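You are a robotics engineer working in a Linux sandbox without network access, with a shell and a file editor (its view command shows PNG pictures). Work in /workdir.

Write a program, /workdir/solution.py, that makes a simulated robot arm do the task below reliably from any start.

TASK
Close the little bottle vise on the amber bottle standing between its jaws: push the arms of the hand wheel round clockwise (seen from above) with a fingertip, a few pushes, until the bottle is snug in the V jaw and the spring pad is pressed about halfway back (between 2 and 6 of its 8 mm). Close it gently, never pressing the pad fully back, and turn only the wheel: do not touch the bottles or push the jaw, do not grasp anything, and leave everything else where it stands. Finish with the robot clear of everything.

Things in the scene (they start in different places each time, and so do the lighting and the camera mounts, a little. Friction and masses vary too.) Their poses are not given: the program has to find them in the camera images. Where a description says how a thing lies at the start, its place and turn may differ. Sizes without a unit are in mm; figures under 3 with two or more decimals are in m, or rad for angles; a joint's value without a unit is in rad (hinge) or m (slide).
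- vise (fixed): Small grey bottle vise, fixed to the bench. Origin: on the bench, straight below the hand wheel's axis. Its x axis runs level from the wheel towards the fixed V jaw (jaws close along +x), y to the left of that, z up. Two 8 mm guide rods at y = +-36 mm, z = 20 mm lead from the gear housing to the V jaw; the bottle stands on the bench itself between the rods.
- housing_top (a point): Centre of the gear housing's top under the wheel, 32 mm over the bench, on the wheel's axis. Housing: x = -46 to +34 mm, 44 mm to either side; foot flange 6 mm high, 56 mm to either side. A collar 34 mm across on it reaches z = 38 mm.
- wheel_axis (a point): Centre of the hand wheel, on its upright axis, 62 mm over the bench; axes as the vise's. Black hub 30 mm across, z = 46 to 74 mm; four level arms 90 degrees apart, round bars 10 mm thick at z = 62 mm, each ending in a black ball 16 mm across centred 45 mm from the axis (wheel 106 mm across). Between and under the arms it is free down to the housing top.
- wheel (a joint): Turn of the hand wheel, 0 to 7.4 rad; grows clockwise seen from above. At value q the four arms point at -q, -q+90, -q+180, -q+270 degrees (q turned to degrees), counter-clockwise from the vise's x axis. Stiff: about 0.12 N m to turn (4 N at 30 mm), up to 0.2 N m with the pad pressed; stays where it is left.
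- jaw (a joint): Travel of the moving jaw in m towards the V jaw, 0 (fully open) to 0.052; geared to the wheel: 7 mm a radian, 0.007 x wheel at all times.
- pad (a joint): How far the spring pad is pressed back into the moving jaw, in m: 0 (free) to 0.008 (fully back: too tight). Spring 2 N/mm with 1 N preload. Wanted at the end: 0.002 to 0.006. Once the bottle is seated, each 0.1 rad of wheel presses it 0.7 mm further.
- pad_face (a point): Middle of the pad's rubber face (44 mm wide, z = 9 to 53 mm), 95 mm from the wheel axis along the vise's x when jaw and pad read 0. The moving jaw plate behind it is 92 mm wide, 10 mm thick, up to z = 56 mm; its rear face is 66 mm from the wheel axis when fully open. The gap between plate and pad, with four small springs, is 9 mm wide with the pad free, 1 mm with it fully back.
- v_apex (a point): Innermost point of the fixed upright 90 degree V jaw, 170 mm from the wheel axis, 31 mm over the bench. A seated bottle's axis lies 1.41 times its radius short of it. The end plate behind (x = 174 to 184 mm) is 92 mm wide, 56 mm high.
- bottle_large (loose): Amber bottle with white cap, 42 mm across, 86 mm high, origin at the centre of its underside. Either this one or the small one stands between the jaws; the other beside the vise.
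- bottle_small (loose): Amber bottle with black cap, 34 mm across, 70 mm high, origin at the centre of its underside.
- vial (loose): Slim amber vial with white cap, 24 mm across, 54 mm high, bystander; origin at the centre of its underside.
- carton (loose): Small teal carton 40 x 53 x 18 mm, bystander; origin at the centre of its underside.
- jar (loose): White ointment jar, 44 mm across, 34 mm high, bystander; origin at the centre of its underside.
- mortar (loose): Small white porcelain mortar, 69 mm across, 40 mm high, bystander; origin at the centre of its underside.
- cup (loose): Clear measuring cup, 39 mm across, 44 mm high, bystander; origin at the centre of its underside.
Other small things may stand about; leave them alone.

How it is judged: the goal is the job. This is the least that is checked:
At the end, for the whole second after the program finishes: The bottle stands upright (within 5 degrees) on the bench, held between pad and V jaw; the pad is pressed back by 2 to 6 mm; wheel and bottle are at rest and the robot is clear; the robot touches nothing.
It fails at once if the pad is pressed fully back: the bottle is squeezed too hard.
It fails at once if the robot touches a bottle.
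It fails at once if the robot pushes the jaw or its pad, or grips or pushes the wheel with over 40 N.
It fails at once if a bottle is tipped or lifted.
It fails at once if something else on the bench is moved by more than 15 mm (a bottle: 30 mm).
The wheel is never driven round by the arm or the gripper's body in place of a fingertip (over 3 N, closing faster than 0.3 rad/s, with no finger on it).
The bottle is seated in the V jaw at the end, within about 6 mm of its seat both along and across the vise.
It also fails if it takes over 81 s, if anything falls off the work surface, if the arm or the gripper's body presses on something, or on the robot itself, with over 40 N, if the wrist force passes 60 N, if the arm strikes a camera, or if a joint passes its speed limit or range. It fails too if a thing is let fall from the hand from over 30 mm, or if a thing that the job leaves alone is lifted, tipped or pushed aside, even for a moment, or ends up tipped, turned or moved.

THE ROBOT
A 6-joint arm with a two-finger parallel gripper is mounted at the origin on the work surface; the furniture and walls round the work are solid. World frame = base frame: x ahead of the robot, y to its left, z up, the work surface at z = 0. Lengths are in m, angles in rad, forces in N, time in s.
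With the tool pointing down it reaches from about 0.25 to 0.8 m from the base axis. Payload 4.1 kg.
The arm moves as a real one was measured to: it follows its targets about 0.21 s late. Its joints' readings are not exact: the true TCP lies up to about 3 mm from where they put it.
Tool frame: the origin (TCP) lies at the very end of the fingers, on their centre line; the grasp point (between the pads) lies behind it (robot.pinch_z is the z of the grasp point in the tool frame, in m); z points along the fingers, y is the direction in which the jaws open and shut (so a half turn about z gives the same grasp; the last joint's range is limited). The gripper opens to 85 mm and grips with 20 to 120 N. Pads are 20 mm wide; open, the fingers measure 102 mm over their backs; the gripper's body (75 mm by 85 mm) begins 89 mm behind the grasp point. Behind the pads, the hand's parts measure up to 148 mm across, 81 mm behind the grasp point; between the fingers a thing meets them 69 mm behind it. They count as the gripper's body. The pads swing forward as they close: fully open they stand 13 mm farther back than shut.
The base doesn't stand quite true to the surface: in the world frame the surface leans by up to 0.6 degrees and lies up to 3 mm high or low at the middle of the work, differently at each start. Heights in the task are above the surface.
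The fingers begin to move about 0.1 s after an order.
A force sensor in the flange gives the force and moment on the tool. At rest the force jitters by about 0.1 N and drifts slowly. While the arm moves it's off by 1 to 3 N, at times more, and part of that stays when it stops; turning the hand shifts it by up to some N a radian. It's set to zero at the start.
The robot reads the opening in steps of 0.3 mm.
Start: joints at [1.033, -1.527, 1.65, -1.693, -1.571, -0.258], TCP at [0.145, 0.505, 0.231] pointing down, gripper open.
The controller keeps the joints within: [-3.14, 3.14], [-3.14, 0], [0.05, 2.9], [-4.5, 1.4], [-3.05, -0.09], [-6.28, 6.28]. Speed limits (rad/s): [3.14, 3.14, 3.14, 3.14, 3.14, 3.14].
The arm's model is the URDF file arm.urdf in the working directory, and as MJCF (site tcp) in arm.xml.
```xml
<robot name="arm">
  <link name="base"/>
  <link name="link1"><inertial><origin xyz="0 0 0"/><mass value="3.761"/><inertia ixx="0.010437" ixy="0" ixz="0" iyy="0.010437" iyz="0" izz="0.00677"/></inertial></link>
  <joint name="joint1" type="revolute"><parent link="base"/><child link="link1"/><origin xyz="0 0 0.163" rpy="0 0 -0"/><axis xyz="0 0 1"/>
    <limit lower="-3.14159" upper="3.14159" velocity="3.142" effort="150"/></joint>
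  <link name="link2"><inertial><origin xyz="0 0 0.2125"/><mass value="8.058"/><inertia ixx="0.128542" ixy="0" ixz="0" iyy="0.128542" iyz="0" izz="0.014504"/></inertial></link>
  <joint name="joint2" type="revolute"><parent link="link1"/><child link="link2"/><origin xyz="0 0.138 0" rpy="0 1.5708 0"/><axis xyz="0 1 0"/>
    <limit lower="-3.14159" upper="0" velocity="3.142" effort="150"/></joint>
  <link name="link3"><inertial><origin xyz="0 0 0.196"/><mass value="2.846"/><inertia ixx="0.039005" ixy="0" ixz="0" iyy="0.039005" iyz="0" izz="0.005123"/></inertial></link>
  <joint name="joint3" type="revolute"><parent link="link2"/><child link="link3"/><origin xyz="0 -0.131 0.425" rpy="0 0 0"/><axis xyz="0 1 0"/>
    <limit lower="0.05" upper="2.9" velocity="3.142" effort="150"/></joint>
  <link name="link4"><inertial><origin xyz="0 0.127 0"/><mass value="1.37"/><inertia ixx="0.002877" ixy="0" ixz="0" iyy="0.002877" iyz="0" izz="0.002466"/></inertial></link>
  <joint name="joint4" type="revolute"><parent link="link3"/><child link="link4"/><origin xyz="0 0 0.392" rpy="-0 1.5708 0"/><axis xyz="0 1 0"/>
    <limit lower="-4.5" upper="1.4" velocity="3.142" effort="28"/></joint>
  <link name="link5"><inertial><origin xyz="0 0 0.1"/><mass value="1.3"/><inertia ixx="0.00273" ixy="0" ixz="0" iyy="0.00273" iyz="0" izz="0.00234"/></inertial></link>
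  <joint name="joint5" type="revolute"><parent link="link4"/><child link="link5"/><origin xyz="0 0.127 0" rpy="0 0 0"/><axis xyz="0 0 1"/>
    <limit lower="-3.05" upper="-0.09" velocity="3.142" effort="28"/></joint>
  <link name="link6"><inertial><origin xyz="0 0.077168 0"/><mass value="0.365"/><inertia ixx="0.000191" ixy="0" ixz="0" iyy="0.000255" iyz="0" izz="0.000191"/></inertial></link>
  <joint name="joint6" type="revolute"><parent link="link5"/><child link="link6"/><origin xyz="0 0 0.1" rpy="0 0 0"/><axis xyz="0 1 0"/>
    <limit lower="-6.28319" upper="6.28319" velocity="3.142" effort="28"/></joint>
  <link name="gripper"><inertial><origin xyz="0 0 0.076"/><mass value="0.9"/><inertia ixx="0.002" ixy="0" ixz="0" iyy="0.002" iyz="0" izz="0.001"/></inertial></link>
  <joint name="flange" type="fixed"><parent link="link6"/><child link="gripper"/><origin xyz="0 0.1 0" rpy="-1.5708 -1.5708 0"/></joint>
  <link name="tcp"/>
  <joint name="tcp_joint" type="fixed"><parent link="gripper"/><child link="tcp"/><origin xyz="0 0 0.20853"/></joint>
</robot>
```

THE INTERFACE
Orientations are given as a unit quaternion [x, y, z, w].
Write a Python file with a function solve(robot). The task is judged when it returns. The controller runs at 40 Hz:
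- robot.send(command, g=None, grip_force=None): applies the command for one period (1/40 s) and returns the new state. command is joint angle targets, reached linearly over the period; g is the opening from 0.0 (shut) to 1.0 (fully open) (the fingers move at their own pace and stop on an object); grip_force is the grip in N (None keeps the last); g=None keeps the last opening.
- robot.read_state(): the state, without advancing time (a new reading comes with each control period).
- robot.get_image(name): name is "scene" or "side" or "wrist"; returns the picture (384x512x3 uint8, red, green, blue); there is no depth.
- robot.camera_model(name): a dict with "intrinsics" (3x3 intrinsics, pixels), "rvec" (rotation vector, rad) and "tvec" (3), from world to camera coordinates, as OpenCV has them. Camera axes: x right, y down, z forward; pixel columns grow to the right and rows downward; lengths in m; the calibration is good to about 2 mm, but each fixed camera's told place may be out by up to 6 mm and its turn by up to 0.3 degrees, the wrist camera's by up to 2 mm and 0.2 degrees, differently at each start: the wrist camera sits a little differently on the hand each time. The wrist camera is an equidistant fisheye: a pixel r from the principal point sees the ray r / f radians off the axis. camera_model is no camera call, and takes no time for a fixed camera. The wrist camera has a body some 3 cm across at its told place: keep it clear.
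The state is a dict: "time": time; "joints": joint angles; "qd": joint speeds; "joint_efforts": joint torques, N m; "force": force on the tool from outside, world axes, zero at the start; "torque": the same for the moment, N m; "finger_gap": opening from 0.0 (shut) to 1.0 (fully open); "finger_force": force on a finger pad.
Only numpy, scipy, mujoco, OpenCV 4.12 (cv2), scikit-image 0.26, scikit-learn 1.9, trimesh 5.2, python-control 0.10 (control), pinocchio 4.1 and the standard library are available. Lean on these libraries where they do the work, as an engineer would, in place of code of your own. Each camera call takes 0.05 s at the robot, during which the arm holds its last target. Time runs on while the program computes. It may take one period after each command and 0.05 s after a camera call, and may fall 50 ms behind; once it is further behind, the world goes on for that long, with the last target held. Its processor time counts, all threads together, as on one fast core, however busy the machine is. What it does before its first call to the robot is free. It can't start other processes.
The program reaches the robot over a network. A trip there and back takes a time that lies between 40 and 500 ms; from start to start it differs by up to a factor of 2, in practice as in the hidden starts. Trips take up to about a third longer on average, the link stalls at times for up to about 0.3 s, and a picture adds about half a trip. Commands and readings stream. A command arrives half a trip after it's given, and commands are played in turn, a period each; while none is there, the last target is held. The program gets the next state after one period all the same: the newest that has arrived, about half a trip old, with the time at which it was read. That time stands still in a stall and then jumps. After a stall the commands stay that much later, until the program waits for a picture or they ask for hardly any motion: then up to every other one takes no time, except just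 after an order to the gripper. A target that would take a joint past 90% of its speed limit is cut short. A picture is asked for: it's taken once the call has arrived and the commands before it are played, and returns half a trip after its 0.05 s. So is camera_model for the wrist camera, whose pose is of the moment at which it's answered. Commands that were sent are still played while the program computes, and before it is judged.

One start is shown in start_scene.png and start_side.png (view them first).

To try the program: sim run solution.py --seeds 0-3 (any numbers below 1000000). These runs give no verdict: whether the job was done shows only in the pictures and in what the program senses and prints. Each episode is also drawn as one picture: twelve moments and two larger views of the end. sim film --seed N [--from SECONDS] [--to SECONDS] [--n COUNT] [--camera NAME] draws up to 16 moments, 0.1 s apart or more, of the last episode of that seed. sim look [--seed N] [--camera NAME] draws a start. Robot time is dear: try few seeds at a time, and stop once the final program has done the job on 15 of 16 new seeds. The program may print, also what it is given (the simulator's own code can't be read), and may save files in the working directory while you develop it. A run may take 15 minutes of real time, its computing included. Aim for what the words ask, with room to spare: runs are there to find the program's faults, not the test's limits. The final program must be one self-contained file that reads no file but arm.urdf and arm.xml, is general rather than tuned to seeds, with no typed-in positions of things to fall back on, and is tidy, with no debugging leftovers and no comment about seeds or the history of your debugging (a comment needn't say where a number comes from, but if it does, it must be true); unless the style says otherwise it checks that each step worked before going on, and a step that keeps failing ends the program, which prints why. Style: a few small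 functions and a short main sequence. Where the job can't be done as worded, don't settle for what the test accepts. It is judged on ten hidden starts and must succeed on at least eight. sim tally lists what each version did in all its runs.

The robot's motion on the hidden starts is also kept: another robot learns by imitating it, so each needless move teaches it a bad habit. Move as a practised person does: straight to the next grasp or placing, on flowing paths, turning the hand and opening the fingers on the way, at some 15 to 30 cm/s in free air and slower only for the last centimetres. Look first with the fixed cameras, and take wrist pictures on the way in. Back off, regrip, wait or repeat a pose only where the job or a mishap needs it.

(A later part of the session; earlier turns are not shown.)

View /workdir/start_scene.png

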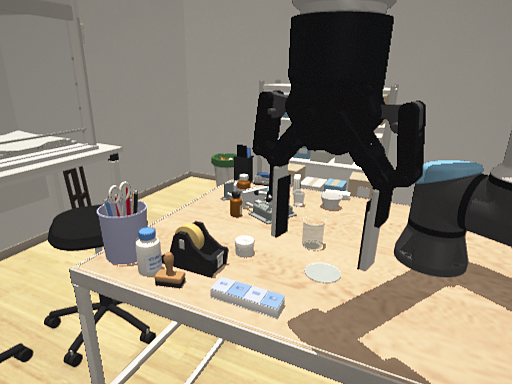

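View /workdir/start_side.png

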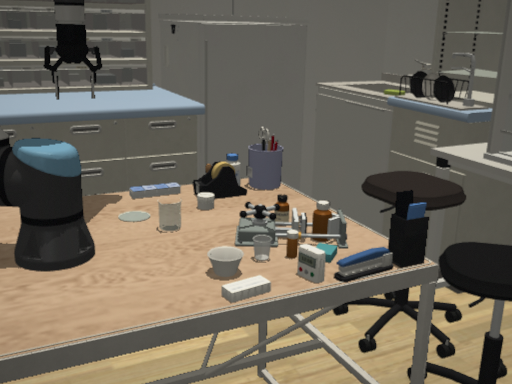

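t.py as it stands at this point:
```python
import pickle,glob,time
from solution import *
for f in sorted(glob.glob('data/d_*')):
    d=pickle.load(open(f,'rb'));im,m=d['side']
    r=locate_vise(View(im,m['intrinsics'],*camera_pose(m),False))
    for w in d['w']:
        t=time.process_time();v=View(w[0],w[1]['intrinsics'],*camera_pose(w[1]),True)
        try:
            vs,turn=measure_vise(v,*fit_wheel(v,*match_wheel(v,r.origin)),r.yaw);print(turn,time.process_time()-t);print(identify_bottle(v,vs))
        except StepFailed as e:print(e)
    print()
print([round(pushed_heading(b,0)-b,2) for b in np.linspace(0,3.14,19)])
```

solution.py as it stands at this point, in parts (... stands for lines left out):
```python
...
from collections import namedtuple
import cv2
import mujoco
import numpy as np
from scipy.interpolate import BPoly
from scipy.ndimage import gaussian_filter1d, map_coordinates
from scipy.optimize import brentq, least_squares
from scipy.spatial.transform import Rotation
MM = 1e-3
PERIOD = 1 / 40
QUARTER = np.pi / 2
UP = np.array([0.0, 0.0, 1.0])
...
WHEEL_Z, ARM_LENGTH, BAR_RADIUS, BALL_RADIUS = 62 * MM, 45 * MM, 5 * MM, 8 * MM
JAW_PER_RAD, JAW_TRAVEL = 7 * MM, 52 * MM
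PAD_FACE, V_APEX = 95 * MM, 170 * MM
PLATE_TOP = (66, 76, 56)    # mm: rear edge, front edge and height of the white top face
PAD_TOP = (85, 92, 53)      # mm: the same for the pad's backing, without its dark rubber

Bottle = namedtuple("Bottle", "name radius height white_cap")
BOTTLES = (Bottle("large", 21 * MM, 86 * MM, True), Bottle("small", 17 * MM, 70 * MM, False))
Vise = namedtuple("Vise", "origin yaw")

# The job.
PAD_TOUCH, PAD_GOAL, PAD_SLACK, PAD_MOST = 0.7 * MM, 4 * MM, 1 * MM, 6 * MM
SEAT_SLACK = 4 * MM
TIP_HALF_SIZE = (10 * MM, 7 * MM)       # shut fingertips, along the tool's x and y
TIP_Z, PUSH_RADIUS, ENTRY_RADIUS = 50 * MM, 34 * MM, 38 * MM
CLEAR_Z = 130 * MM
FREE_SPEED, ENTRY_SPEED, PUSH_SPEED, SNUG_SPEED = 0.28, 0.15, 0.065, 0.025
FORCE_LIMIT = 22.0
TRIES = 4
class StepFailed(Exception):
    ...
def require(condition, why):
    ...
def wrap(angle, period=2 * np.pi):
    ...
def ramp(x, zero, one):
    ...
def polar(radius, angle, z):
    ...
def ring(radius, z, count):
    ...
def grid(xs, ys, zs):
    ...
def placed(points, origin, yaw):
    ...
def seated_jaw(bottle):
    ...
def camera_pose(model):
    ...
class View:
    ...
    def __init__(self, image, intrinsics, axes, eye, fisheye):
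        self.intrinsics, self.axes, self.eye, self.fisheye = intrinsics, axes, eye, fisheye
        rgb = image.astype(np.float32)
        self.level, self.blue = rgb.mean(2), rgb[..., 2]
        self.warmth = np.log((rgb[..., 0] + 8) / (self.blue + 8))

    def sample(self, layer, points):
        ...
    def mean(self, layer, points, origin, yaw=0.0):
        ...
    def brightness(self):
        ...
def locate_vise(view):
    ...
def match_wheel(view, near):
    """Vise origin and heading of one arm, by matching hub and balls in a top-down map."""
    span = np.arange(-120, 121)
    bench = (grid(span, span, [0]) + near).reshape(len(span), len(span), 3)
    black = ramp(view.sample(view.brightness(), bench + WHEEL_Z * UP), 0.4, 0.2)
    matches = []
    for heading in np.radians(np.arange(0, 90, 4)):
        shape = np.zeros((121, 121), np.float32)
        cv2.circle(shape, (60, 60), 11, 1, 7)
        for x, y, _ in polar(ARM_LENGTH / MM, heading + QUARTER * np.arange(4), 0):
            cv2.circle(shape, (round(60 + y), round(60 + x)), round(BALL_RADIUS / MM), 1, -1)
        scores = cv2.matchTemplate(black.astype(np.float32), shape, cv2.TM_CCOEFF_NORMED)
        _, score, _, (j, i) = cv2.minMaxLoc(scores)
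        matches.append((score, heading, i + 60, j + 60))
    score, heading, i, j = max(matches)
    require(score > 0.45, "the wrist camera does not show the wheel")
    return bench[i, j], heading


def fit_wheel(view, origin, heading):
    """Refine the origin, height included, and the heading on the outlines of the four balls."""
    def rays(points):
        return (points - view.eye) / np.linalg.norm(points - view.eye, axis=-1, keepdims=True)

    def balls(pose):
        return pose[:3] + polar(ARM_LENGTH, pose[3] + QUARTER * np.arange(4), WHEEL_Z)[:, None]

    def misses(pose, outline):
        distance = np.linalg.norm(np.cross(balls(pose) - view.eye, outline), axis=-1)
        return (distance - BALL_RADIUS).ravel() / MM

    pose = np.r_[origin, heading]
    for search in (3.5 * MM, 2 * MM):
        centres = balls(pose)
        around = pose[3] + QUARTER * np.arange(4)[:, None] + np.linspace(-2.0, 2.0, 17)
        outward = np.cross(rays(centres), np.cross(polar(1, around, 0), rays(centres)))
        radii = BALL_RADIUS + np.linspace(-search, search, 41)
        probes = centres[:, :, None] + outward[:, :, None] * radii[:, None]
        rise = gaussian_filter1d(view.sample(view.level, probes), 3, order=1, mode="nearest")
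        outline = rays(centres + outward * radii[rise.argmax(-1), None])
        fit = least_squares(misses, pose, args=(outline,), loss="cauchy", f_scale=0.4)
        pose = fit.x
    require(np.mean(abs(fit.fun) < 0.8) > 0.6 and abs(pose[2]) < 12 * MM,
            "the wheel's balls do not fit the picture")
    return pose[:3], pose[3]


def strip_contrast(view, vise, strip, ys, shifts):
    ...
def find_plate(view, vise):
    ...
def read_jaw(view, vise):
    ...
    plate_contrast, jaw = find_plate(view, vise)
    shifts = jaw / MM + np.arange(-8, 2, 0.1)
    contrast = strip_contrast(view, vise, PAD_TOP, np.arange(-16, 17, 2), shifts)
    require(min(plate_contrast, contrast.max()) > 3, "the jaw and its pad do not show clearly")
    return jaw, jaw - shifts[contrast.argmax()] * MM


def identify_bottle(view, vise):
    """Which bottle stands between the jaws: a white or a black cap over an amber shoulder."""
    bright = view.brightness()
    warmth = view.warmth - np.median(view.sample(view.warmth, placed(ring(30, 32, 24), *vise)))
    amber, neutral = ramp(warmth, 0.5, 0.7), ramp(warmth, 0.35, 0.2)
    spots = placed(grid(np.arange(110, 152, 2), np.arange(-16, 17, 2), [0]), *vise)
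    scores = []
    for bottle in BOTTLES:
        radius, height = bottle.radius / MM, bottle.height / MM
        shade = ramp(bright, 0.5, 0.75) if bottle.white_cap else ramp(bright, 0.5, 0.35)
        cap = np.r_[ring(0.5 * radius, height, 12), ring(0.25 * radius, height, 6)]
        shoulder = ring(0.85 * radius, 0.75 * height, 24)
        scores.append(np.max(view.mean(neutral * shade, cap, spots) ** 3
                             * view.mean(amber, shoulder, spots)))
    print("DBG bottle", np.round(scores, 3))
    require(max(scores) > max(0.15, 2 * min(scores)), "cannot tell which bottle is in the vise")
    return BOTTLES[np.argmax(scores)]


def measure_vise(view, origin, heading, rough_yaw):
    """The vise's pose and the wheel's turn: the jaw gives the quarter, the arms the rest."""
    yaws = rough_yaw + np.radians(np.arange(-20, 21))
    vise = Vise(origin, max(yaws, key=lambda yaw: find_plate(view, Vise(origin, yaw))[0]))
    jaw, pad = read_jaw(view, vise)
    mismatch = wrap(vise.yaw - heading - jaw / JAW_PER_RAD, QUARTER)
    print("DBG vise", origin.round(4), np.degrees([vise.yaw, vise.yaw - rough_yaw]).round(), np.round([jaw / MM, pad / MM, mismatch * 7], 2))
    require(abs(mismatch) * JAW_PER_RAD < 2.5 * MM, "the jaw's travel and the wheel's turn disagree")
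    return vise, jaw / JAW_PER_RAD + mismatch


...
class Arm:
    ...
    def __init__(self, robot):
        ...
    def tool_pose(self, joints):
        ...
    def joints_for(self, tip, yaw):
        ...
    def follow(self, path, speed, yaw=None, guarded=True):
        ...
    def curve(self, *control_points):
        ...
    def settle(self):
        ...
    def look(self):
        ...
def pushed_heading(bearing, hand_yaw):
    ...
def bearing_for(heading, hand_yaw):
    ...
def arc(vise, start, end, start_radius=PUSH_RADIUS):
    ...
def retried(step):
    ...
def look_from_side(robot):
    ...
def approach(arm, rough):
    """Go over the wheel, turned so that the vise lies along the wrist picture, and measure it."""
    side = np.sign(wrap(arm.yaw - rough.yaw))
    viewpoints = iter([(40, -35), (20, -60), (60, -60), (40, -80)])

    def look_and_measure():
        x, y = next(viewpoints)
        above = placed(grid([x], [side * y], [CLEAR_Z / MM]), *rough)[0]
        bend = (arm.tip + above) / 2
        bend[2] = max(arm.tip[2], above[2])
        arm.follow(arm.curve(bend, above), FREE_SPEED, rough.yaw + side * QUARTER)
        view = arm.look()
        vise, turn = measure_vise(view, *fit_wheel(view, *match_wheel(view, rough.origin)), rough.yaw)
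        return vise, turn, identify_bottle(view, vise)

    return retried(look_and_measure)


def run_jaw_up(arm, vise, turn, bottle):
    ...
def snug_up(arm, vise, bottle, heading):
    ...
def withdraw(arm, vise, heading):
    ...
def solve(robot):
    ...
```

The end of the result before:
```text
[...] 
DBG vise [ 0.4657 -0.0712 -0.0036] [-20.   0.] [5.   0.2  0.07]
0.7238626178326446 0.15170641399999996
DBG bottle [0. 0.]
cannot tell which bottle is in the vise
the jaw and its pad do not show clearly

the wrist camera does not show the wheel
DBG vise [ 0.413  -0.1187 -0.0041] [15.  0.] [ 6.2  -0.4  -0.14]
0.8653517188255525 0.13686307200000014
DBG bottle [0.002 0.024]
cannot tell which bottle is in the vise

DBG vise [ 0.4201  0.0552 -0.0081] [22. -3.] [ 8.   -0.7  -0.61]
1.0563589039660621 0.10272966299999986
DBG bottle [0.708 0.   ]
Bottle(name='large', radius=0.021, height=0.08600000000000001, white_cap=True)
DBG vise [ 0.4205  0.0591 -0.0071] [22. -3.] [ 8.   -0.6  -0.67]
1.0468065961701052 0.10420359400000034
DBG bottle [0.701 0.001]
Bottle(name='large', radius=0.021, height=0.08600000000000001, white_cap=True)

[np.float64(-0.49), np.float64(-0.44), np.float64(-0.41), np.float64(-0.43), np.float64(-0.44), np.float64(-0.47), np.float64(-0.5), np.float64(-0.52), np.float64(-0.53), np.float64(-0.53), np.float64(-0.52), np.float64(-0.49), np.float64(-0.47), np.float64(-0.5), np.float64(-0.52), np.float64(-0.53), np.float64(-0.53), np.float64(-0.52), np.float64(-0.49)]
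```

```bash
cd /workdir; python - <<'E'
s=open('solution.py').read()
s=s.replace("WHEEL_Z * UP), 0.4, 0.2)","WHEEL_Z * UP), 0.7, 0.3)")
s=s.replace("return (distance - BALL_RADIUS).ravel() / MM","return (distance - pose[4]).ravel() / MM")
s=s.replace("pose = np.r_[origin, heading]","pose = np.r_[origin, heading, BALL_RADIUS]     # blur changes the balls' apparent radius")
s=s.replace("""    require(score > 0.45,""","""    print("DBG match", round(score, 2))
    require(score > 0.45,""")
s=s.replace("""    require(np.mean(abs(fit.fun)""","""    print("DBG fit", (pose[[2, 4]] / MM).round(1), np.mean(abs(fit.fun) < 0.8))
    require(np.mean(abs(fit.fun)""")
open('solution.py','w').write(s)
E
python t.py | grep -v bottle
```

```text
DBG match 0.7
DBG fit [-3.8  7.3] 0.9558823529411765
the jaw and its pad do not show clearly
DBG match 0.68
DBG fit [-4.9  7.4] 0.9852941176470589
the jaw and its pad do not show clearly

DBG match 0.57
DBG fit [0.5 7.2] 0.9558823529411765
DBG vise [0.4659 0.0407 0.0005] [3. 3.] [ 1.8  -0.5   0.77]
0.36721616535053936 0.13911737400000002
DBG match 0.52
DBG fit [-0.4  7.3] 1.0
DBG vise [ 4.663e-01  4.190e-02 -4.000e-04] [3. 3.] [ 1.8  -0.5   0.75]
0.3644499576615624 0.13975006700000003

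DBG match 0.52
DBG fit [2.8 7.2] 0.9705882352941176
DBG vise [0.4702 0.0812 0.0028] [-6.  4.] [7.4  0.1  0.85]
1.1779065820179973 0.1476832210000001
DBG match 0.5
DBG fit [1.1 7.4] 0.9852941176470589
DBG vise [0.4705 0.0827 0.0011] [-6.  4.] [7.8  0.2  0.43]
1.1762994210243412 0.1406408210000003

DBG match 0.82
DBG fit [0.  7.4] 0.9705882352941176
DBG vise [ 0.4654 -0.0714  0.    ] [-20.   0.] [4.2  0.6  0.89]
0.7270471252789594 0.13861428699999978
DBG match 0.79
DBG fit [-4.2  7.6] 0.9705882352941176
the jaw and its pad do not show clearly

DBG match 0.86
DBG fit [-1.5  7.6] 0.9558823529411765
DBG vise [ 0.4126 -0.1199 -0.0015] [15.  0.] [ 5.6  -0.3   0.47]
0.867046055297979 0.14543173399999976
Bottle(name='small', radius=0.017, height=0.07, white_cap=False)
DBG match 0.84
DBG fit [-2.2  7.7] 1.0
DBG vise [ 0.4132 -0.1184 -0.0022] [15.  0.] [ 5.6  -0.3   0.46]
0.8650274653323212 0.14644396999999998

DBG match 0.6
DBG fit [-2.9  7.2] 0.9705882352941176
DBG vise [ 0.4203  0.0529 -0.0029] [22. -3.] [ 6.6  -0.4   0.79]
1.0557659828038477 0.14512018699999985
Bottle(name='large', radius=0.021, height=0.08600000000000001, white_cap=True)
DBG match 0.56
DBG fit [-1.9  7.3] 0.9705882352941176
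DBG vise [ 0.4211  0.0562 -0.0019] [22. -3.] [ 6.2  -0.3   1.13]
1.0474365959654488 0.14679847699999993
Bottle(name='large', radius=0.021, height=0.08600000000000001, white_cap=True)

[np.float64(-0.49), np.float64(-0.44), np.float64(-0.41), np.float64(-0.43), np.float64(-0.44), np.float64(-0.47), np.float64(-0.5), np.float64(-0.52), np.float64(-0.53), np.float64(-0.53), np.float64(-0.52), np.float64(-0.49), np.float64(-0.47), np.float64(-0.5), np.float64(-0.52), np.float64(-0.53), np.float64(-0.53), np.float64(-0.52), np.float64(-0.49)]
```

```bash
cd /workdir; cat > tail.py <<'E'

_solve = solve
def solve(robot):
    import pickle, time
    log = {'img': [], 'st': [], 'views': []}
    class R:
        def __getattr__(s, n): return getattr(robot, n)
        def send(s, q, **k):
            st = robot.send(q, **k); log['st'].append((np.array(q), st)); return st
        def get_image(s, n):
            im = robot.get_image(n); log['img'].append((n, im, robot.read_state())); return im
    oi = View.__init__
    def init(self, *a): log['views'].append(a); oi(self, *a)
    View.__init__ = init
    om = measure_vise
    def mv(*a):
        r = om(*a); log['vise'] = (r[0].origin, r[0].yaw, r[1]); return r
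    globals()['measure_vise'] = mv
    try: _solve(R())
    finally:
        name = f'data/r_{time.time_ns()}.pkl'; print(name); pickle.dump(log, open(name, 'wb'))
E
cat solution.py tail.py > dev.py; sim run dev.py --seeds 0-1
```

```text
seed 0: ran (13.08 s, 0.14 s of it while the program computed)
  peaks (forces smoothed over 0.04 s; joint_speed as a share of its limit): {'wrist_N': 8.31, 'joint_speed': 0.26}
  printed:
    DBG match 0.74
    DBG fit [1.3 7.4] 0.9558823529411765
    DBG vise [0.4436 0.0151 0.0013] [6. 6.] [ 6.4  -0.2   0.47]
    DBG bottle [0.67 0.  ]
    jaw 23.6 mm, pad -0.1 mm, 0.6 mm from the seat
    jaw 27.2 mm, pad 2.5 mm, -0.4 mm from the seat
    jaw 28.4 mm, pad 3.6 mm, -0.5 mm from the seat
    the large bottle is snug in the vise
    data/r_1799214789726045296.pkl
seed 1: ran (8.61 s, 0.39 s of it while the program computed)
  peaks (forces smoothed over 0.04 s; joint_speed as a share of its limit): {'wrist_N': 1.1, 'joint_speed': 0.3}
  printed:
    DBG match 0.78
    DBG fit [-2.4  7.5] 0.9852941176470589
    DBG vise [ 0.4497 -0.0301 -0.0024] [16.  1.] [ 2.  -0.4  0.7]
    DBG bottle [0.034 0.035]
    trying again: cannot tell which bottle is in the vise
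    DBG match 0.75
    DBG fit [-3.   7.7] 0.9705882352941176
    DBG vise [ 0.4494 -0.03   -0.003 ] [15.  0.] [ 2.2  -0.4   0.39]
    DBG bottle [0.032 0.132]
    trying again: cannot tell which bottle is in the vise
    DBG match 0.78
    DBG fit [-2.1  7.6] 0.9852941176470589
    DBG vise [ 0.4505 -0.0281 -0.0021] [15.  0.] [ 2.2 -0.1  0.4]
    DBG bottle [0.026 0.071]
    trying again: cannot tell which bottle is in the vise
    DBG match 0.75
    DBG fit [-1.7  7.6] 0.9558823529411765
    DBG vise [ 0.4499 -0.0295 -0.0017] [15.  0.] [ 1.8  -0.4   0.78]
    DBG bottle [0.028 0.059]
    stopped: cannot tell which bottle is in the vise
    data/r_1799214785269378651.pkl
seed 0 drawn, picture: /workdir/pics/film_9_0.png
seed 1 drawn, picture: /workdir/pics/film_9_1.png
2 run
```

View /workdir/pics/film_9_0.png

```bash
cd /workdir; python - <<'E'
import cv2,numpy as np,pickle,glob
ims=[]
for f in sorted(glob.glob('data/r_*')):
    ims+=[i[1][:,:,::-1] for i in pickle.load(open(f,'rb'))['img'] if i[0]=='wrist']
ims=[ims[i] for i in (0,1,4,5,6,7)]
cv2.imwrite('data/a.png',cv2.resize(np.vstack([np.hstack(ims[i:i+2]) for i in range(0,6,2)]),None,fx=1.6,fy=1.6,interpolation=cv2.INTER_CUBIC))
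E
```

View /workdir/data/a.png

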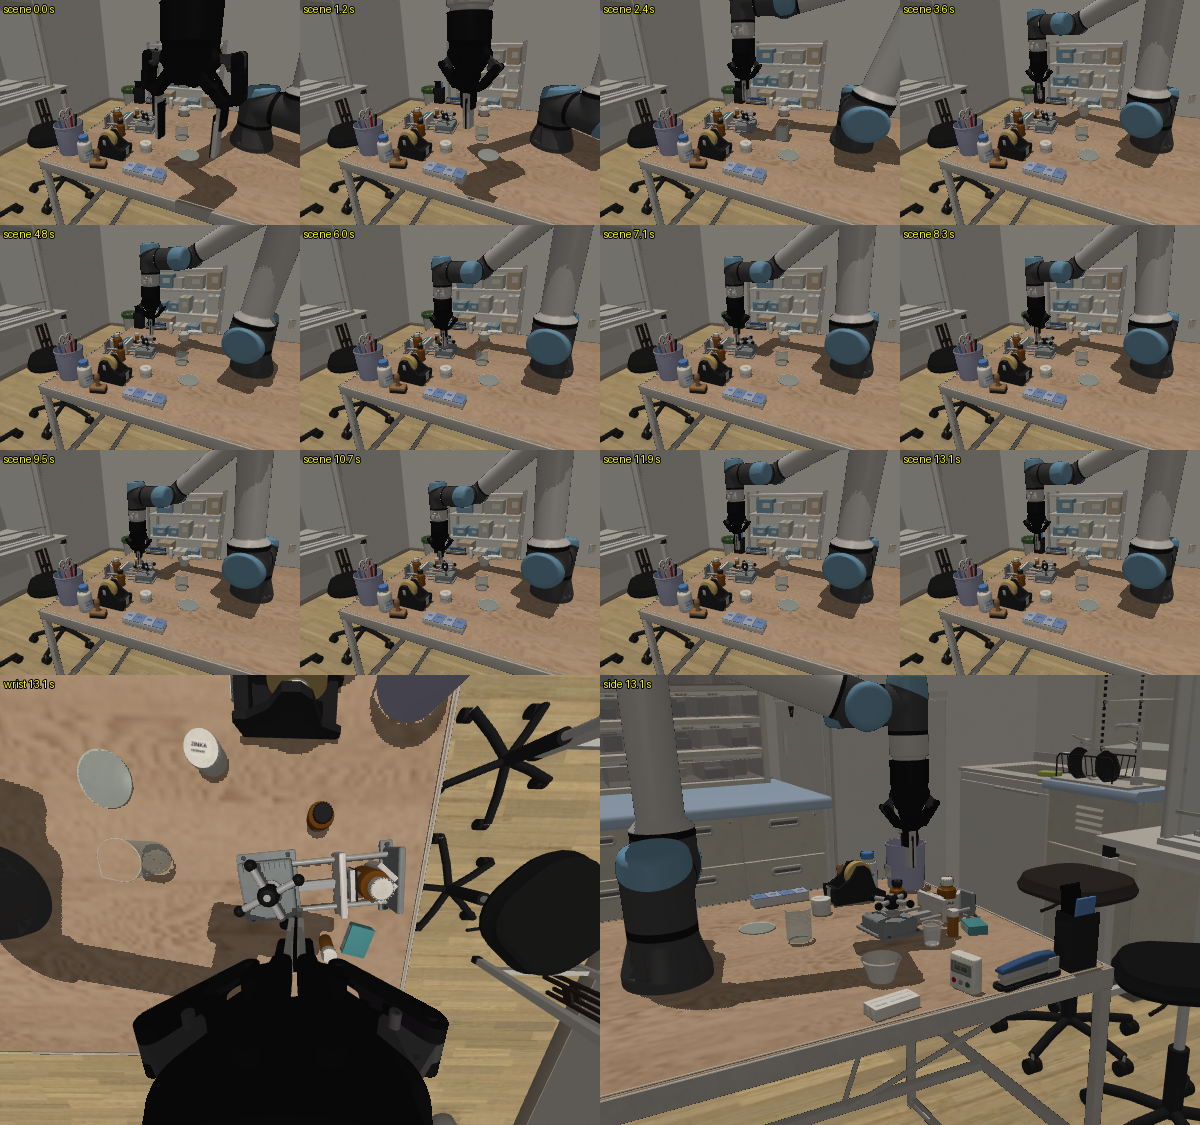

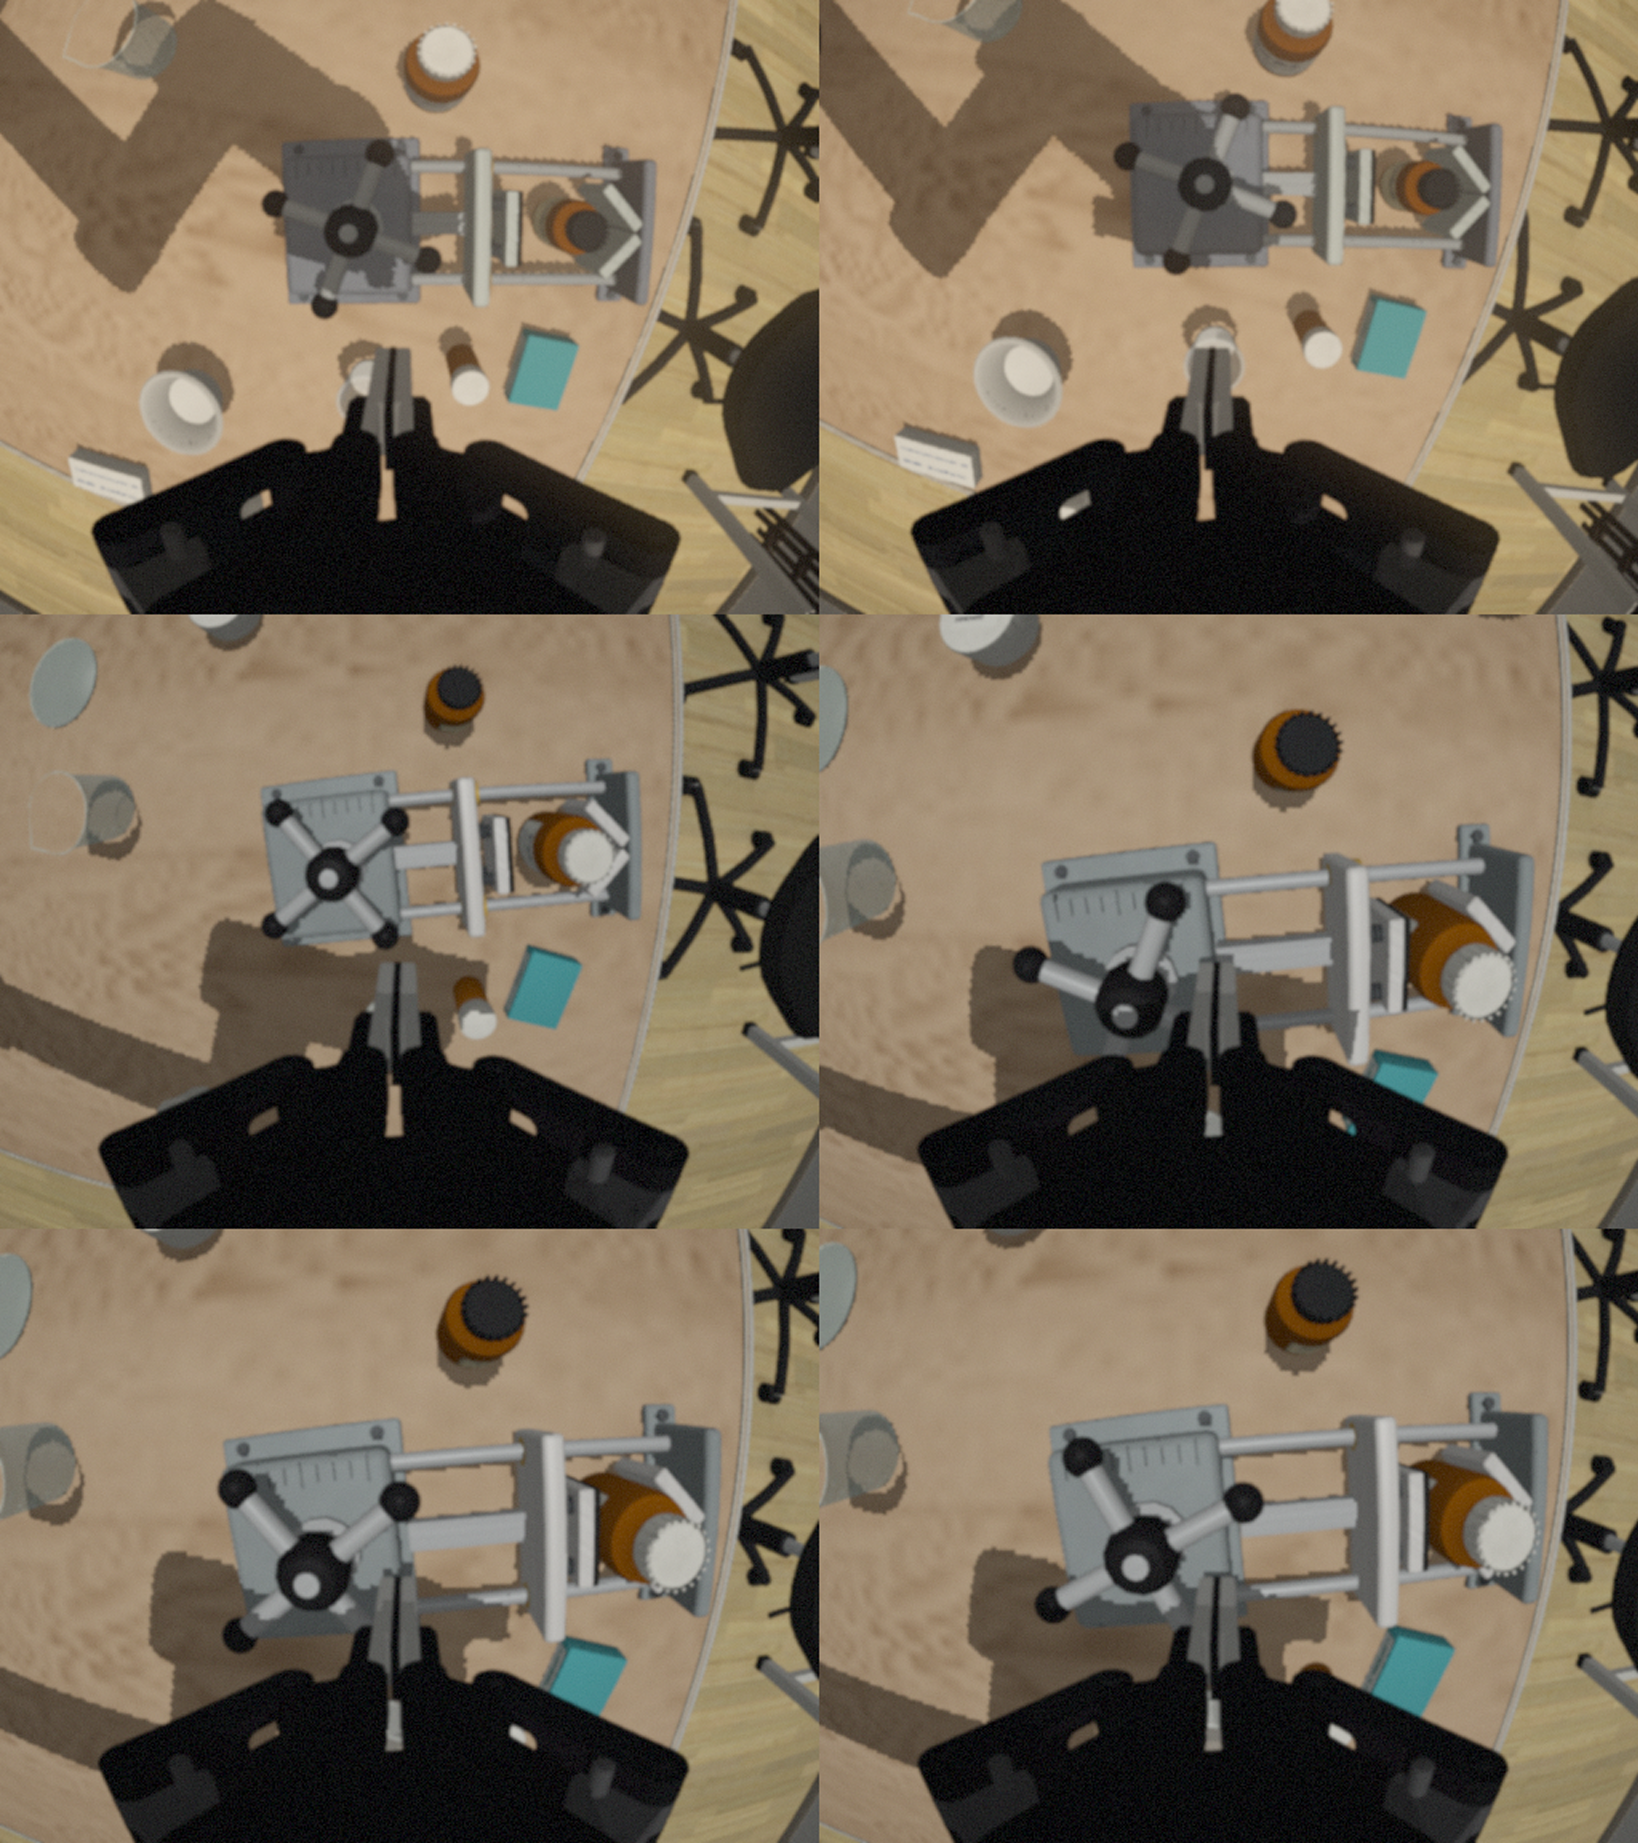

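```bash
cd /workdir; python - <<'E'
s=open('solution.py').read()
s=s.replace("""        self.level, self.blue = rgb.mean(2), rgb[..., 2]
        self.warmth = np.log((rgb[..., 0] + 8) / (self.blue + 8))""","""        self.level, self.red, self.blue = rgb.mean(2), rgb[..., 0], rgb[..., 2]
        self.warmth = np.log((self.red + 8) / (self.blue + 8))""")
a=s.index("def identify_bottle");b=s.index("def measure_vise")
s=s[:a]+'''def identify_bottle(view, vise):
    """Which bottle stands between the jaws: its cap is lighter or darker than its amber shoulder."""
    housing = placed(ring(30, 32, 24), *vise)
    warmth = view.warmth - np.median(view.sample(view.warmth, housing))
    amber, neutral = ramp(warmth, 0.45, 0.65), ramp(warmth, 0.35, 0.2)
    between_jaws = placed(grid(np.arange(100, 170), np.arange(-28, 29), [55]), *vise)
    glass = between_jaws[view.sample(amber, between_jaws) > 0.8]
    require(len(glass) > 50, "no amber bottle shows between the jaws")
    tone = view.red / np.percentile(view.sample(view.red, glass), 85)

    spots = placed(grid(np.arange(110, 152, 2), np.arange(-16, 17, 2), [0]), *vise)
    scores = []
    for bottle in BOTTLES:
        radius, height = bottle.radius / MM, bottle.height / MM
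        shade = ramp(tone, 0.8, 1.0) if bottle.white_cap else ramp(tone, 0.8, 0.65)
        cap = np.r_[ring(0.5 * radius, height, 12), ring(0.25 * radius, height, 6)]
        shoulder = ring(0.85 * radius, 0.75 * height, 24)
        scores.append(np.max(view.mean(neutral * shade, cap, spots) ** 3
                             * view.mean(amber, shoulder, spots)))
    print("DBG bottle", np.round(scores, 3), (placed(spots[[np.argmax(view.mean(neutral, cap, spots) ** 3 * view.mean(amber, shoulder, spots))]]-vise.origin,0*UP,-vise.yaw)*1000).round(), [np.median(view.sample(tone,placed(cap,spots[np.argmax(view.mean(neutral, cap, spots) ** 3 * view.mean(amber, shoulder, spots))],0.))).round(2)])
    require(max(scores) > max(0.15, 2 * min(scores)), "cannot tell which bottle is in the vise")
    return BOTTLES[np.argmax(scores)]


'''+s[b:]
s=s.replace("= 0.7 * MM, 4 * MM, 1 * MM","= 1.5 * MM, 4 * MM, 1 * MM")
open('solution.py','w').write(s)
E
python t.py | grep  "DBG bottle"
cat > t2.py <<'E'
import pickle,glob,sys
from solution import *
for f in sorted(glob.glob('data/r_*')):
    d=pickle.load(open(f,'rb'));vs=Vise(*d['vise'][:2])
    for a in d['views'][1:]:
        try:identify_bottle(View(*a),vs)
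        except StepFailed as e:print(e)
E
python t2.py
cat > t3.py <<'E'
import pickle,glob,sys
from solution import *
d=pickle.load(open(sys.argv[1],'rb'));vs=Vise(*d['vise'][:2])
A=Arm.__new__(Arm);A.model=mujoco.MjModel.from_xml_path('arm.xml');A.data=mujoco.MjData(A.model)
last=None
for q,s in d['st'][::5]:
    p=A.tool_pose(s['joints'])[1];l=placed((p-vs.origin)[None],0*UP,-vs.yaw)[0]*1000
    v=0 if last is None else np.linalg.norm(p-last[0])/max(s['time']-last[1],1e-3);last=p,s['time']
    print(f"{s['time']:.2f} r{np.hypot(*l[:2]):.1f} b{np.degrees(np.arctan2(l[1],l[0])):.0f} z{l[2]:.1f} v{v:.3f}",s['force'].round(1),round(s['finger_gap'],3),round(s['finger_force'],1))
E
python t3.py data/r_1799214789726045296.pkl
```

```text
DBG bottle [0. 0.] [[110.  10.   0.]] [np.float32(2.23)]
DBG bottle [0.002 0.   ] [[110.   2.   0.]] [np.float32(1.44)]
DBG bottle [0. 0.] [[110.  -2.   0.]] [np.float32(1.06)]
DBG bottle [0.003 0.496] [[132.  -0.   0.]] [np.float32(0.46)]
DBG bottle [0.002 0.044] [[132.   2.   0.]] [np.float32(0.18)]
DBG bottle [0.708 0.05 ] [[132.  -4.   0.]] [np.float32(0.93)]
DBG bottle [0.707 0.11 ] [[132.  -4.   0.]] [np.float32(0.69)]
DBG bottle [0.01  0.655] [[130.   2.   0.]] [np.float32(0.53)]
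DBG bottle [0.009 0.66 ] [[130.   2.   0.]] [np.float32(0.5)]
DBG bottle [0.009 0.646] [[132.   2.   0.]] [np.float32(0.52)]
DBG bottle [0.009 0.617] [[130.   2.   0.]] [np.float32(0.51)]
DBG bottle [0.638 0.001] [[134.   2.   0.]] [np.float32(1.65)]
DBG bottle [0.665 0.002] [[136.   2.   0.]] [np.float32(1.05)]
DBG bottle [0.665 0.002] [[138.   0.   0.]] [np.float32(1.49)]
DBG bottle [0.649 0.002] [[138.   2.   0.]] [np.float32(1.26)]
0.38 r573.4 b115 z229.9 v0.000 [-0.  -0.1  0.1] 1.0 0.0
0.50 r573.4 b115 z229.9 v0.000 [-0.  -0.1  0. ] 1.0 0.0
0.62 r573.2 b115 z229.9 v0.001 [-0.2  0.1 -0.3] 0.931 0.0
0.75 r570.0 b115 z229.8 v0.026 [-1.3  1.3 -0.2] 0.711 0.0
0.88 r556.0 b115 z229.7 v0.112 [-1.5  1.7 -0.6] 0.49 0.0
1.00 r530.0 b115 z229.4 v0.208 [-1.   1.2 -1.1] 0.273 0.0
1.12 r498.1 b115 z228.5 v0.255 [-0.7  1.4  0. ] 0.053 0.0
1.25 r464.3 b115 z226.9 v0.271 [-1.1  0.3  0.3] 0.0 0.0
1.38 r429.9 b115 z224.6 v0.276 [-1.2  1.8 -1.7] 0.0 0.0
1.50 r395.4 b115 z221.7 v0.277 [-0.7  2.3 -0.3] 0.0 0.0
1.62 r360.9 b114 z218.1 v0.277 [-0.8  1.9  0.8] 0.0 0.0
1.75 r326.5 b114 z213.9 v0.277 [-1.4  1.8 -1.1] 0.0 0.0
1.88 r292.3 b114 z209.1 v0.277 [-0.8  0.7 -0.4] 0.0 0.0
2.00 r258.1 b114 z203.7 v0.277 [-1.7  0.7 -0.5] 0.0 0.0
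2.12 r224.0 b113 z197.7 v0.277 [-2.4  1.  -0.6] 0.0 0.0
2.25 r190.1 b112 z191.1 v0.277 [-1.4  0.5  0.9] 0.0 0.0
2.38 r156.3 b112 z184.0 v0.277 [-3.   0.6 -0.1] 0.0 0.0
2.50 r122.6 b110 z176.4 v0.277 [-2.1  0.7 -0.8] 0.0 0.0
2.62 r89.2 b108 z168.2 v0.277 [-1.8  0.1 -0.6] 0.0 0.0
2.75 r56.2 b103 z159.4 v0.278 [-1.4  1.5 -1. ] 0.0 0.0
2.88 r25.1 b84 z150.1 v0.277 [-1.3  0.3 -0.4] 0.0 0.0
3.00 r16.8 b-11 z140.8 v0.262 [-2.1 -1.6 -0.2] 0.0 0.0
3.12 r35.1 b-42 z133.7 v0.188 [-1.6 -0.6 -1.3] 0.0 0.0
3.25 r44.9 b-47 z130.3 v0.088 [-1.7 -0.1  0.3] 0.0 0.0
3.69 r49.8 b-49 z128.8 v0.012 [-2.9  1.  -0.4] 0.0 0.0
3.82 r49.9 b-49 z128.8 v0.000 [-2.6  1.  -0.3] 0.0 0.0
3.94 r48.8 b-49 z128.7 v0.009 [-2.5  0.9 -0.7] 0.0 0.0
4.07 r43.1 b-52 z128.7 v0.049 [-1.2  0.1  0.5] 0.0 0.0
4.19 r31.2 b-59 z128.7 v0.103 [-1.  -0.6 -0.4] 0.0 0.0
4.32 r17.9 b-84 z128.4 v0.133 [-1.8  0.5 -0.5] 0.0 0.0
4.44 r15.3 b-148 z126.5 v0.142 [-1.3 -0.5  0.1] 0.0 0.0
4.57 r25.7 b180 z119.3 v0.135 [-1.6  0.6 -0.1] 0.0 0.0
4.69 r33.1 b172 z106.7 v0.122 [-2.4 -0.2  0.7] 0.0 0.0
4.82 r36.3 b170 z93.5 v0.109 [-1.8  0.1 -0.4] 0.0 0.0
4.94 r37.4 b169 z82.3 v0.090 [-2.   0.8  0. ] 0.0 0.0
5.07 r37.7 b169 z73.0 v0.075 [-1.7 -0.3 -0.5] 0.0 0.0
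5.19 r37.9 b169 z64.5 v0.068 [-2.6 -1.1  0.6] 0.0 0.0
5.32 r37.9 b168 z56.6 v0.063 [-1.6  0.1 -1.6] 0.0 0.0
5.44 r36.8 b163 z52.2 v0.046 [-2.4 -0.9  0.2] 0.0 0.0
5.57 r34.9 b153 z50.7 v0.053 [-2.6 -0.6  0. ] 0.0 0.0
5.69 r33.4 b141 z50.3 v0.057 [-3.8 -5.9  1. ] -0.0 2.0
5.82 r33.0 b128 z50.1 v0.062 [-5.1 -4.7  0.1] -0.0 1.9
5.94 r32.9 b114 z50.0 v0.063 [-5.  -4.2 -0.3] -0.0 1.8
6.07 r32.9 b101 z49.7 v0.060 [-9.   2.1  0.4] -0.0 3.4
6.19 r33.0 b88 z49.6 v0.062 [-8.5  1.9  0.1] -0.0 3.0
6.32 r33.0 b74 z49.6 v0.063 [-9.9  0.5  0.3] -0.0 2.4
6.44 r33.0 b61 z49.6 v0.063 [-8.4  2.2 -0.8] -0.0 2.1
6.57 r33.1 b47 z49.6 v0.061 [-7.9  2.5 -0.8] -0.0 1.9
6.69 r33.2 b36 z49.7 v0.054 [-5.3  4.1 -0.4] -0.0 1.7
6.82 r33.4 b26 z49.7 v0.045 [-6.7  4.5 -0.5] -0.0 2.0
6.94 r33.4 b18 z49.7 v0.035 [-6.1  5.5  0.1] 0.0 2.1
7.07 r33.6 b12 z49.7 v0.028 [-5.7  5.5 -0.5] 0.0 2.0
7.19 r33.7 b9 z49.7 v0.019 [-4.5  6.  -0.1] 0.0 1.9
7.32 r33.7 b7 z49.8 v0.008 [-4.1  5.3 -0.8] 0.0 1.8
7.67 r33.8 b6 z49.7 v0.001 [-3.8  5.4 -0.8] 0.0 1.8
7.80 r33.8 b6 z49.8 v0.000 [-3.6  5.5 -0.9] 0.0 1.8
7.92 r33.7 b6 z49.7 v0.001 [-3.9  5.7 -0.7] 0.0 1.8
8.05 r33.8 b4 z49.8 v0.008 [-1.6  6.5 -0.7] 0.0 2.3
8.18 r33.7 b0 z49.8 v0.016 [-4.   6.1 -0.4] 0.0 1.9
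8.30 r33.6 b-4 z49.8 v0.021 [-3.6  6.   0. ] 0.0 2.0
8.43 r33.6 b-9 z49.8 v0.023 [-3.5  6.2 -0. ] 0.0 2.0
8.55 r33.6 b-14 z49.8 v0.024 [-2.7  7.  -0.5] 0.0 2.1
8.68 r33.6 b-19 z49.9 v0.024 [-2.3  6.4 -0.6] 0.0 2.1
8.80 r33.6 b-23 z49.9 v0.019 [-1.5  6.8 -0.6] -0.0 2.1
8.93 r33.7 b-26 z49.9 v0.011 [-1.7  6.7 -0. ] -0.0 2.1
9.29 r33.7 b-27 z49.9 v0.002 [-1.9  6.3 -0.3] -0.0 2.0
9.42 r33.7 b-27 z49.9 v0.000 [-2.   6.3 -0.3] -0.0 2.0
9.54 r33.7 b-27 z49.9 v0.000 [-2.   6.4 -0.3] -0.0 2.0
9.67 r33.7 b-28 z49.9 v0.003 [-2.4  6.1  0.2] -0.0 2.1
9.79 r33.6 b-30 z49.9 v0.010 [-2.   6.6 -0.4] -0.0 2.0
9.92 r33.6 b-33 z49.9 v0.018 [-0.9  6.6  0.5] -0.0 2.2
10.04 r33.6 b-37 z49.9 v0.018 [-1.3  7.  -0.4] -0.0 2.2
10.17 r33.5 b-40 z49.9 v0.011 [-1.2  8.7  0.5] -0.0 2.7
10.53 r33.4 b-41 z49.9 v0.002 [-1.4  8.8  0.8] -0.0 3.0
10.66 r33.4 b-41 z49.9 v0.000 [-1.3  8.6  0.9] -0.0 2.9
10.78 r33.7 b-40 z49.9 v0.003 [-3.   3.5  0.3] 0.0 1.2
10.91 r35.1 b-34 z50.9 v0.031 [-1.3  0.1 -1.4] 0.0 0.0
11.03 r36.7 b-28 z59.4 v0.075 [-1.9 -0.1 -1.2] 0.0 0.0
11.16 r37.7 b-26 z74.3 v0.120 [-2.7  1.2 -2.2] 0.0 0.0
11.28 r38.2 b-25 z91.7 v0.139 [-2.4  0.3 -0.9] 0.0 0.0
11.41 r38.4 b-25 z108.9 v0.137 [-1.5 -0.5 -1.6] 0.0 0.0
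11.53 r38.4 b-25 z120.8 v0.102 [-2.1  0.5 -0.4] 0.0 0.0
11.66 r38.2 b-25 z127.2 v0.048 [-2.   0.1  0.1] 0.0 0.0
```

```bash
cd /workdir; python - <<'E'
import re
s=open('solution.py').read()
s=s.replace("[(40, -35), (20, -60), (60, -60), (40, -80)]","[(-35, -35), (0, -60), (40, -60), (40, -35)]")
s=s.replace("JAW_PER_RAD < 2.5 * MM","JAW_PER_RAD < 3 * MM")
s=re.sub(r'print\("DBG bottle".*','print("DBG bottle", np.round(scores, 3))',s)
open('solution.py','w').write(s)
t=open('tail.py').read()
t=t.replace("    try: _solve(R())\n","""    ol = locate_vise
    def lv(v):
        r = ol(v); log['rough'] = tuple(r); return r
    globals()['locate_vise'] = lv
    try:
        _solve(R())
        m = robot.camera_model('wrist'); v = View(robot.get_image('wrist'), m['intrinsics'], *camera_pose(m), True)
        o, yaw, _ = log['vise']; print('CHECK rough err', ((log['rough'][0] - o) * 1000).round())
        try:
            vs, turn = om(v, *fit_wheel(v, *match_wheel(v, o)), yaw)
            print('CHECK pad implied by wheel angle (large, small)', [round((turn * .007 - seated_jaw(b)) * 1000, 1) for b in BOTTLES])
        except StepFailed as e: print('CHECK failed', e)
""")
open('tail.py','w').write(t)
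E
cat solution.py tail.py > dev.py; sim run dev.py --seeds 1-3,10-12 || sim run dev.py --seeds 10-15
```

```text
seed 1: ran (13.07 s, 0.13 s of it while the program computed)
  peaks (forces smoothed over 0.04 s; joint_speed as a share of its limit): {'wrist_N': 9.03, 'joint_speed': 0.34}
  printed:
    DBG match 0.78
    DBG fit [-2.6  7.7] 0.9852941176470589
    DBG vise [ 0.45   -0.0317 -0.0026] [15.  0.] [ 1.6  -0.5   0.98]
    DBG bottle [0.027 0.607]
    jaw 34.2 mm, pad 0.6 mm, 0.4 mm from the seat
    jaw 37.4 mm, pad 3.6 mm, 0.2 mm from the seat
    the small bottle is snug in the vise
    CHECK rough err [-10. -16.   3.]
    DBG match 0.6
    DBG fit [-2.8  7.5] 0.8529411764705882
    DBG vise [ 0.4483 -0.029  -0.0028] [15.  0.] [38.6   3.7   0.68]
    CHECK pad implied by wheel angle (large, small) [np.float64(15.0), np.float64(5.3)]
    data/r_1799214898334748768.pkl
seed 2: ran (13.22 s, 0.13 s of it while the program computed)
  peaks (forces smoothed over 0.04 s; joint_speed as a share of its limit): {'wrist_N': 9.41, 'joint_speed': 0.27}
  printed:
    DBG match 0.74
    DBG fit [-3.8  7.4] 0.9705882352941176
    DBG vise [ 0.4241 -0.0391 -0.0038] [-17.   3.] [ 4.4  -0.6   0.61]
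    DBG bottle [0.024 0.706]
    jaw 34.2 mm, pad 0.5 mm, 0.3 mm from the seat
    jaw 37.4 mm, pad 3.3 mm, -0.1 mm from the seat
    the small bottle is snug in the vise
    CHECK rough err [-0. 15.  4.]
    DBG match 0.69
    DBG fit [-4.8  7.4] 0.8088235294117647
    DBG vise [ 0.4237 -0.036  -0.0048] [-17.   0.] [39.2   3.5  -0.04]
    CHECK pad implied by wheel angle (large, small) [np.float64(14.9), np.float64(5.2)]
    data/r_1799214899294999327.pkl
seed 3: ran (12.66 s, 0.16 s of it while the program computed)
  peaks (forces smoothed over 0.04 s; joint_speed as a share of its limit): {'wrist_N': 10.48, 'joint_speed': 0.32}
  printed:
    DBG match 0.64
    DBG fit [-4.   7.5] 0.9705882352941176
    DBG vise [ 0.4752 -0.1017 -0.004 ] [ 9. -1.] [ 0.4 -0.7  0.4]
    DBG bottle [0.676 0.006]
    jaw 24.6 mm, pad -0.4 mm, -0.7 mm from the seat
    jaw 28.6 mm, pad 3.1 mm, -1.2 mm from the seat
    the large bottle is snug in the vise
    CHECK rough err [-11. -18.   4.]
    DBG match 0.59
    DBG fit [-4.6  7.4] 0.8970588235294118
    DBG vise [ 0.4738 -0.099  -0.0046] [ -2. -11.] [38.6  1.8  0.8]
    CHECK pad implied by wheel angle (large, small) [np.float64(15.1), np.float64(5.4)]
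    data/r_1799214897421675807.pkl
seed 10: ran (11.92 s, 0.09 s of it while the program computed)
  peaks (forces smoothed over 0.04 s; joint_speed as a share of its limit): {'wrist_N': 8.59, 'joint_speed': 0.31}
  printed:
    DBG match 0.71
    DBG fit [-2.   7.5] 0.9117647058823529
    DBG vise [ 0.4379 -0.0387 -0.002 ] [ 1. -4.] [ 3.6  -0.4   0.72]
    DBG bottle [0.699 0.005]
    jaw 25.2 mm, pad 0.3 mm, -0.6 mm from the seat
    jaw 28.8 mm, pad 3.5 mm, -1.0 mm from the seat
    the large bottle is snug in the vise
    CHECK rough err [ 2. 23.  2.]
    DBG match 0.73
    DBG fit [-2.5  7.5] 0.8676470588235294
    DBG vise [ 0.4376 -0.0363 -0.0025] [1. 0.] [29.2  3.5  0.6]
    CHECK pad implied by wheel angle (large, small) [np.float64(5.5), np.float64(-4.2)]
    data/r_1799214898784058873.pkl
seed 11: ran (12.64 s, 0.18 s of it while the program computed)
  peaks (forces smoothed over 0.04 s; joint_speed as a share of its limit): {'wrist_N': 22.24, 'joint_speed': 0.24}
  printed:
    DBG match 0.75
    DBG fit [-5.6  7.4] 1.0
    DBG vise [ 0.451   0.0551 -0.0056] [-39.  -9.] [ 0.4  -0.8   0.88]
    DBG bottle [0.689 0.007]
    jaw 23.0 mm, pad -0.4 mm, 0.9 mm from the seat
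    jaw 27.8 mm, pad 3.1 mm, -0.4 mm from the seat
    the large bottle is snug in the vise
    CHECK rough err [-3.  9.  6.]
    DBG match 0.8
    DBG fit [-6.6  7.3] 1.0
    DBG vise [ 0.451   0.058  -0.0066] [-39.   0.] [29.6   3.4   0.23]
    CHECK pad implied by wheel angle (large, small) [np.float64(5.5), np.float64(-4.1)]
    data/r_1799214912223770871.pkl
seed 12: ran (13.14 s, 0.16 s of it while the program computed)
  peaks (forces smoothed over 0.04 s; joint_speed as a share of its limit): {'wrist_N': 8.25, 'joint_speed': 0.31}
  printed:
    DBG match 0.8
    DBG fit [0.  7.3] 0.9852941176470589
    DBG vise [0.4276 0.0021 0.    ] [-3. -3.] [ 2.4  -0.6   0.56]
    DBG bottle [0.029 0.733]
    jaw 34.0 mm, pad -0.1 mm, -0.1 mm from the seat
    jaw 38.0 mm, pad 3.5 mm, -0.5 mm from the seat
    the small bottle is snug in the vise
    CHECK rough err [-12.  -2.  -0.]
    DBG match 0.69
    DBG fit [-0.1  7.3] 0.8676470588235294
    DBG vise [ 4.266e-01  5.200e-03 -1.000e-04] [-3.  0.] [39.    3.7   0.45]
    CHECK pad implied by wheel angle (large, small) [np.float64(15.2), np.float64(5.5)]
    data/r_1799214910926528524.pkl
seed 1 drawn, picture: /workdir/pics/film_15_1.png
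seed 2 drawn, picture: /workdir/pics/film_15_2.png
seed 3 drawn, picture: /workdir/pics/film_15_3.png
seed 10 drawn, picture: /workdir/pics/film_15_10.png
seed 11 drawn, picture: /workdir/pics/film_15_11.png
seed 12 drawn, picture: /workdir/pics/film_15_12.png
6 run
```

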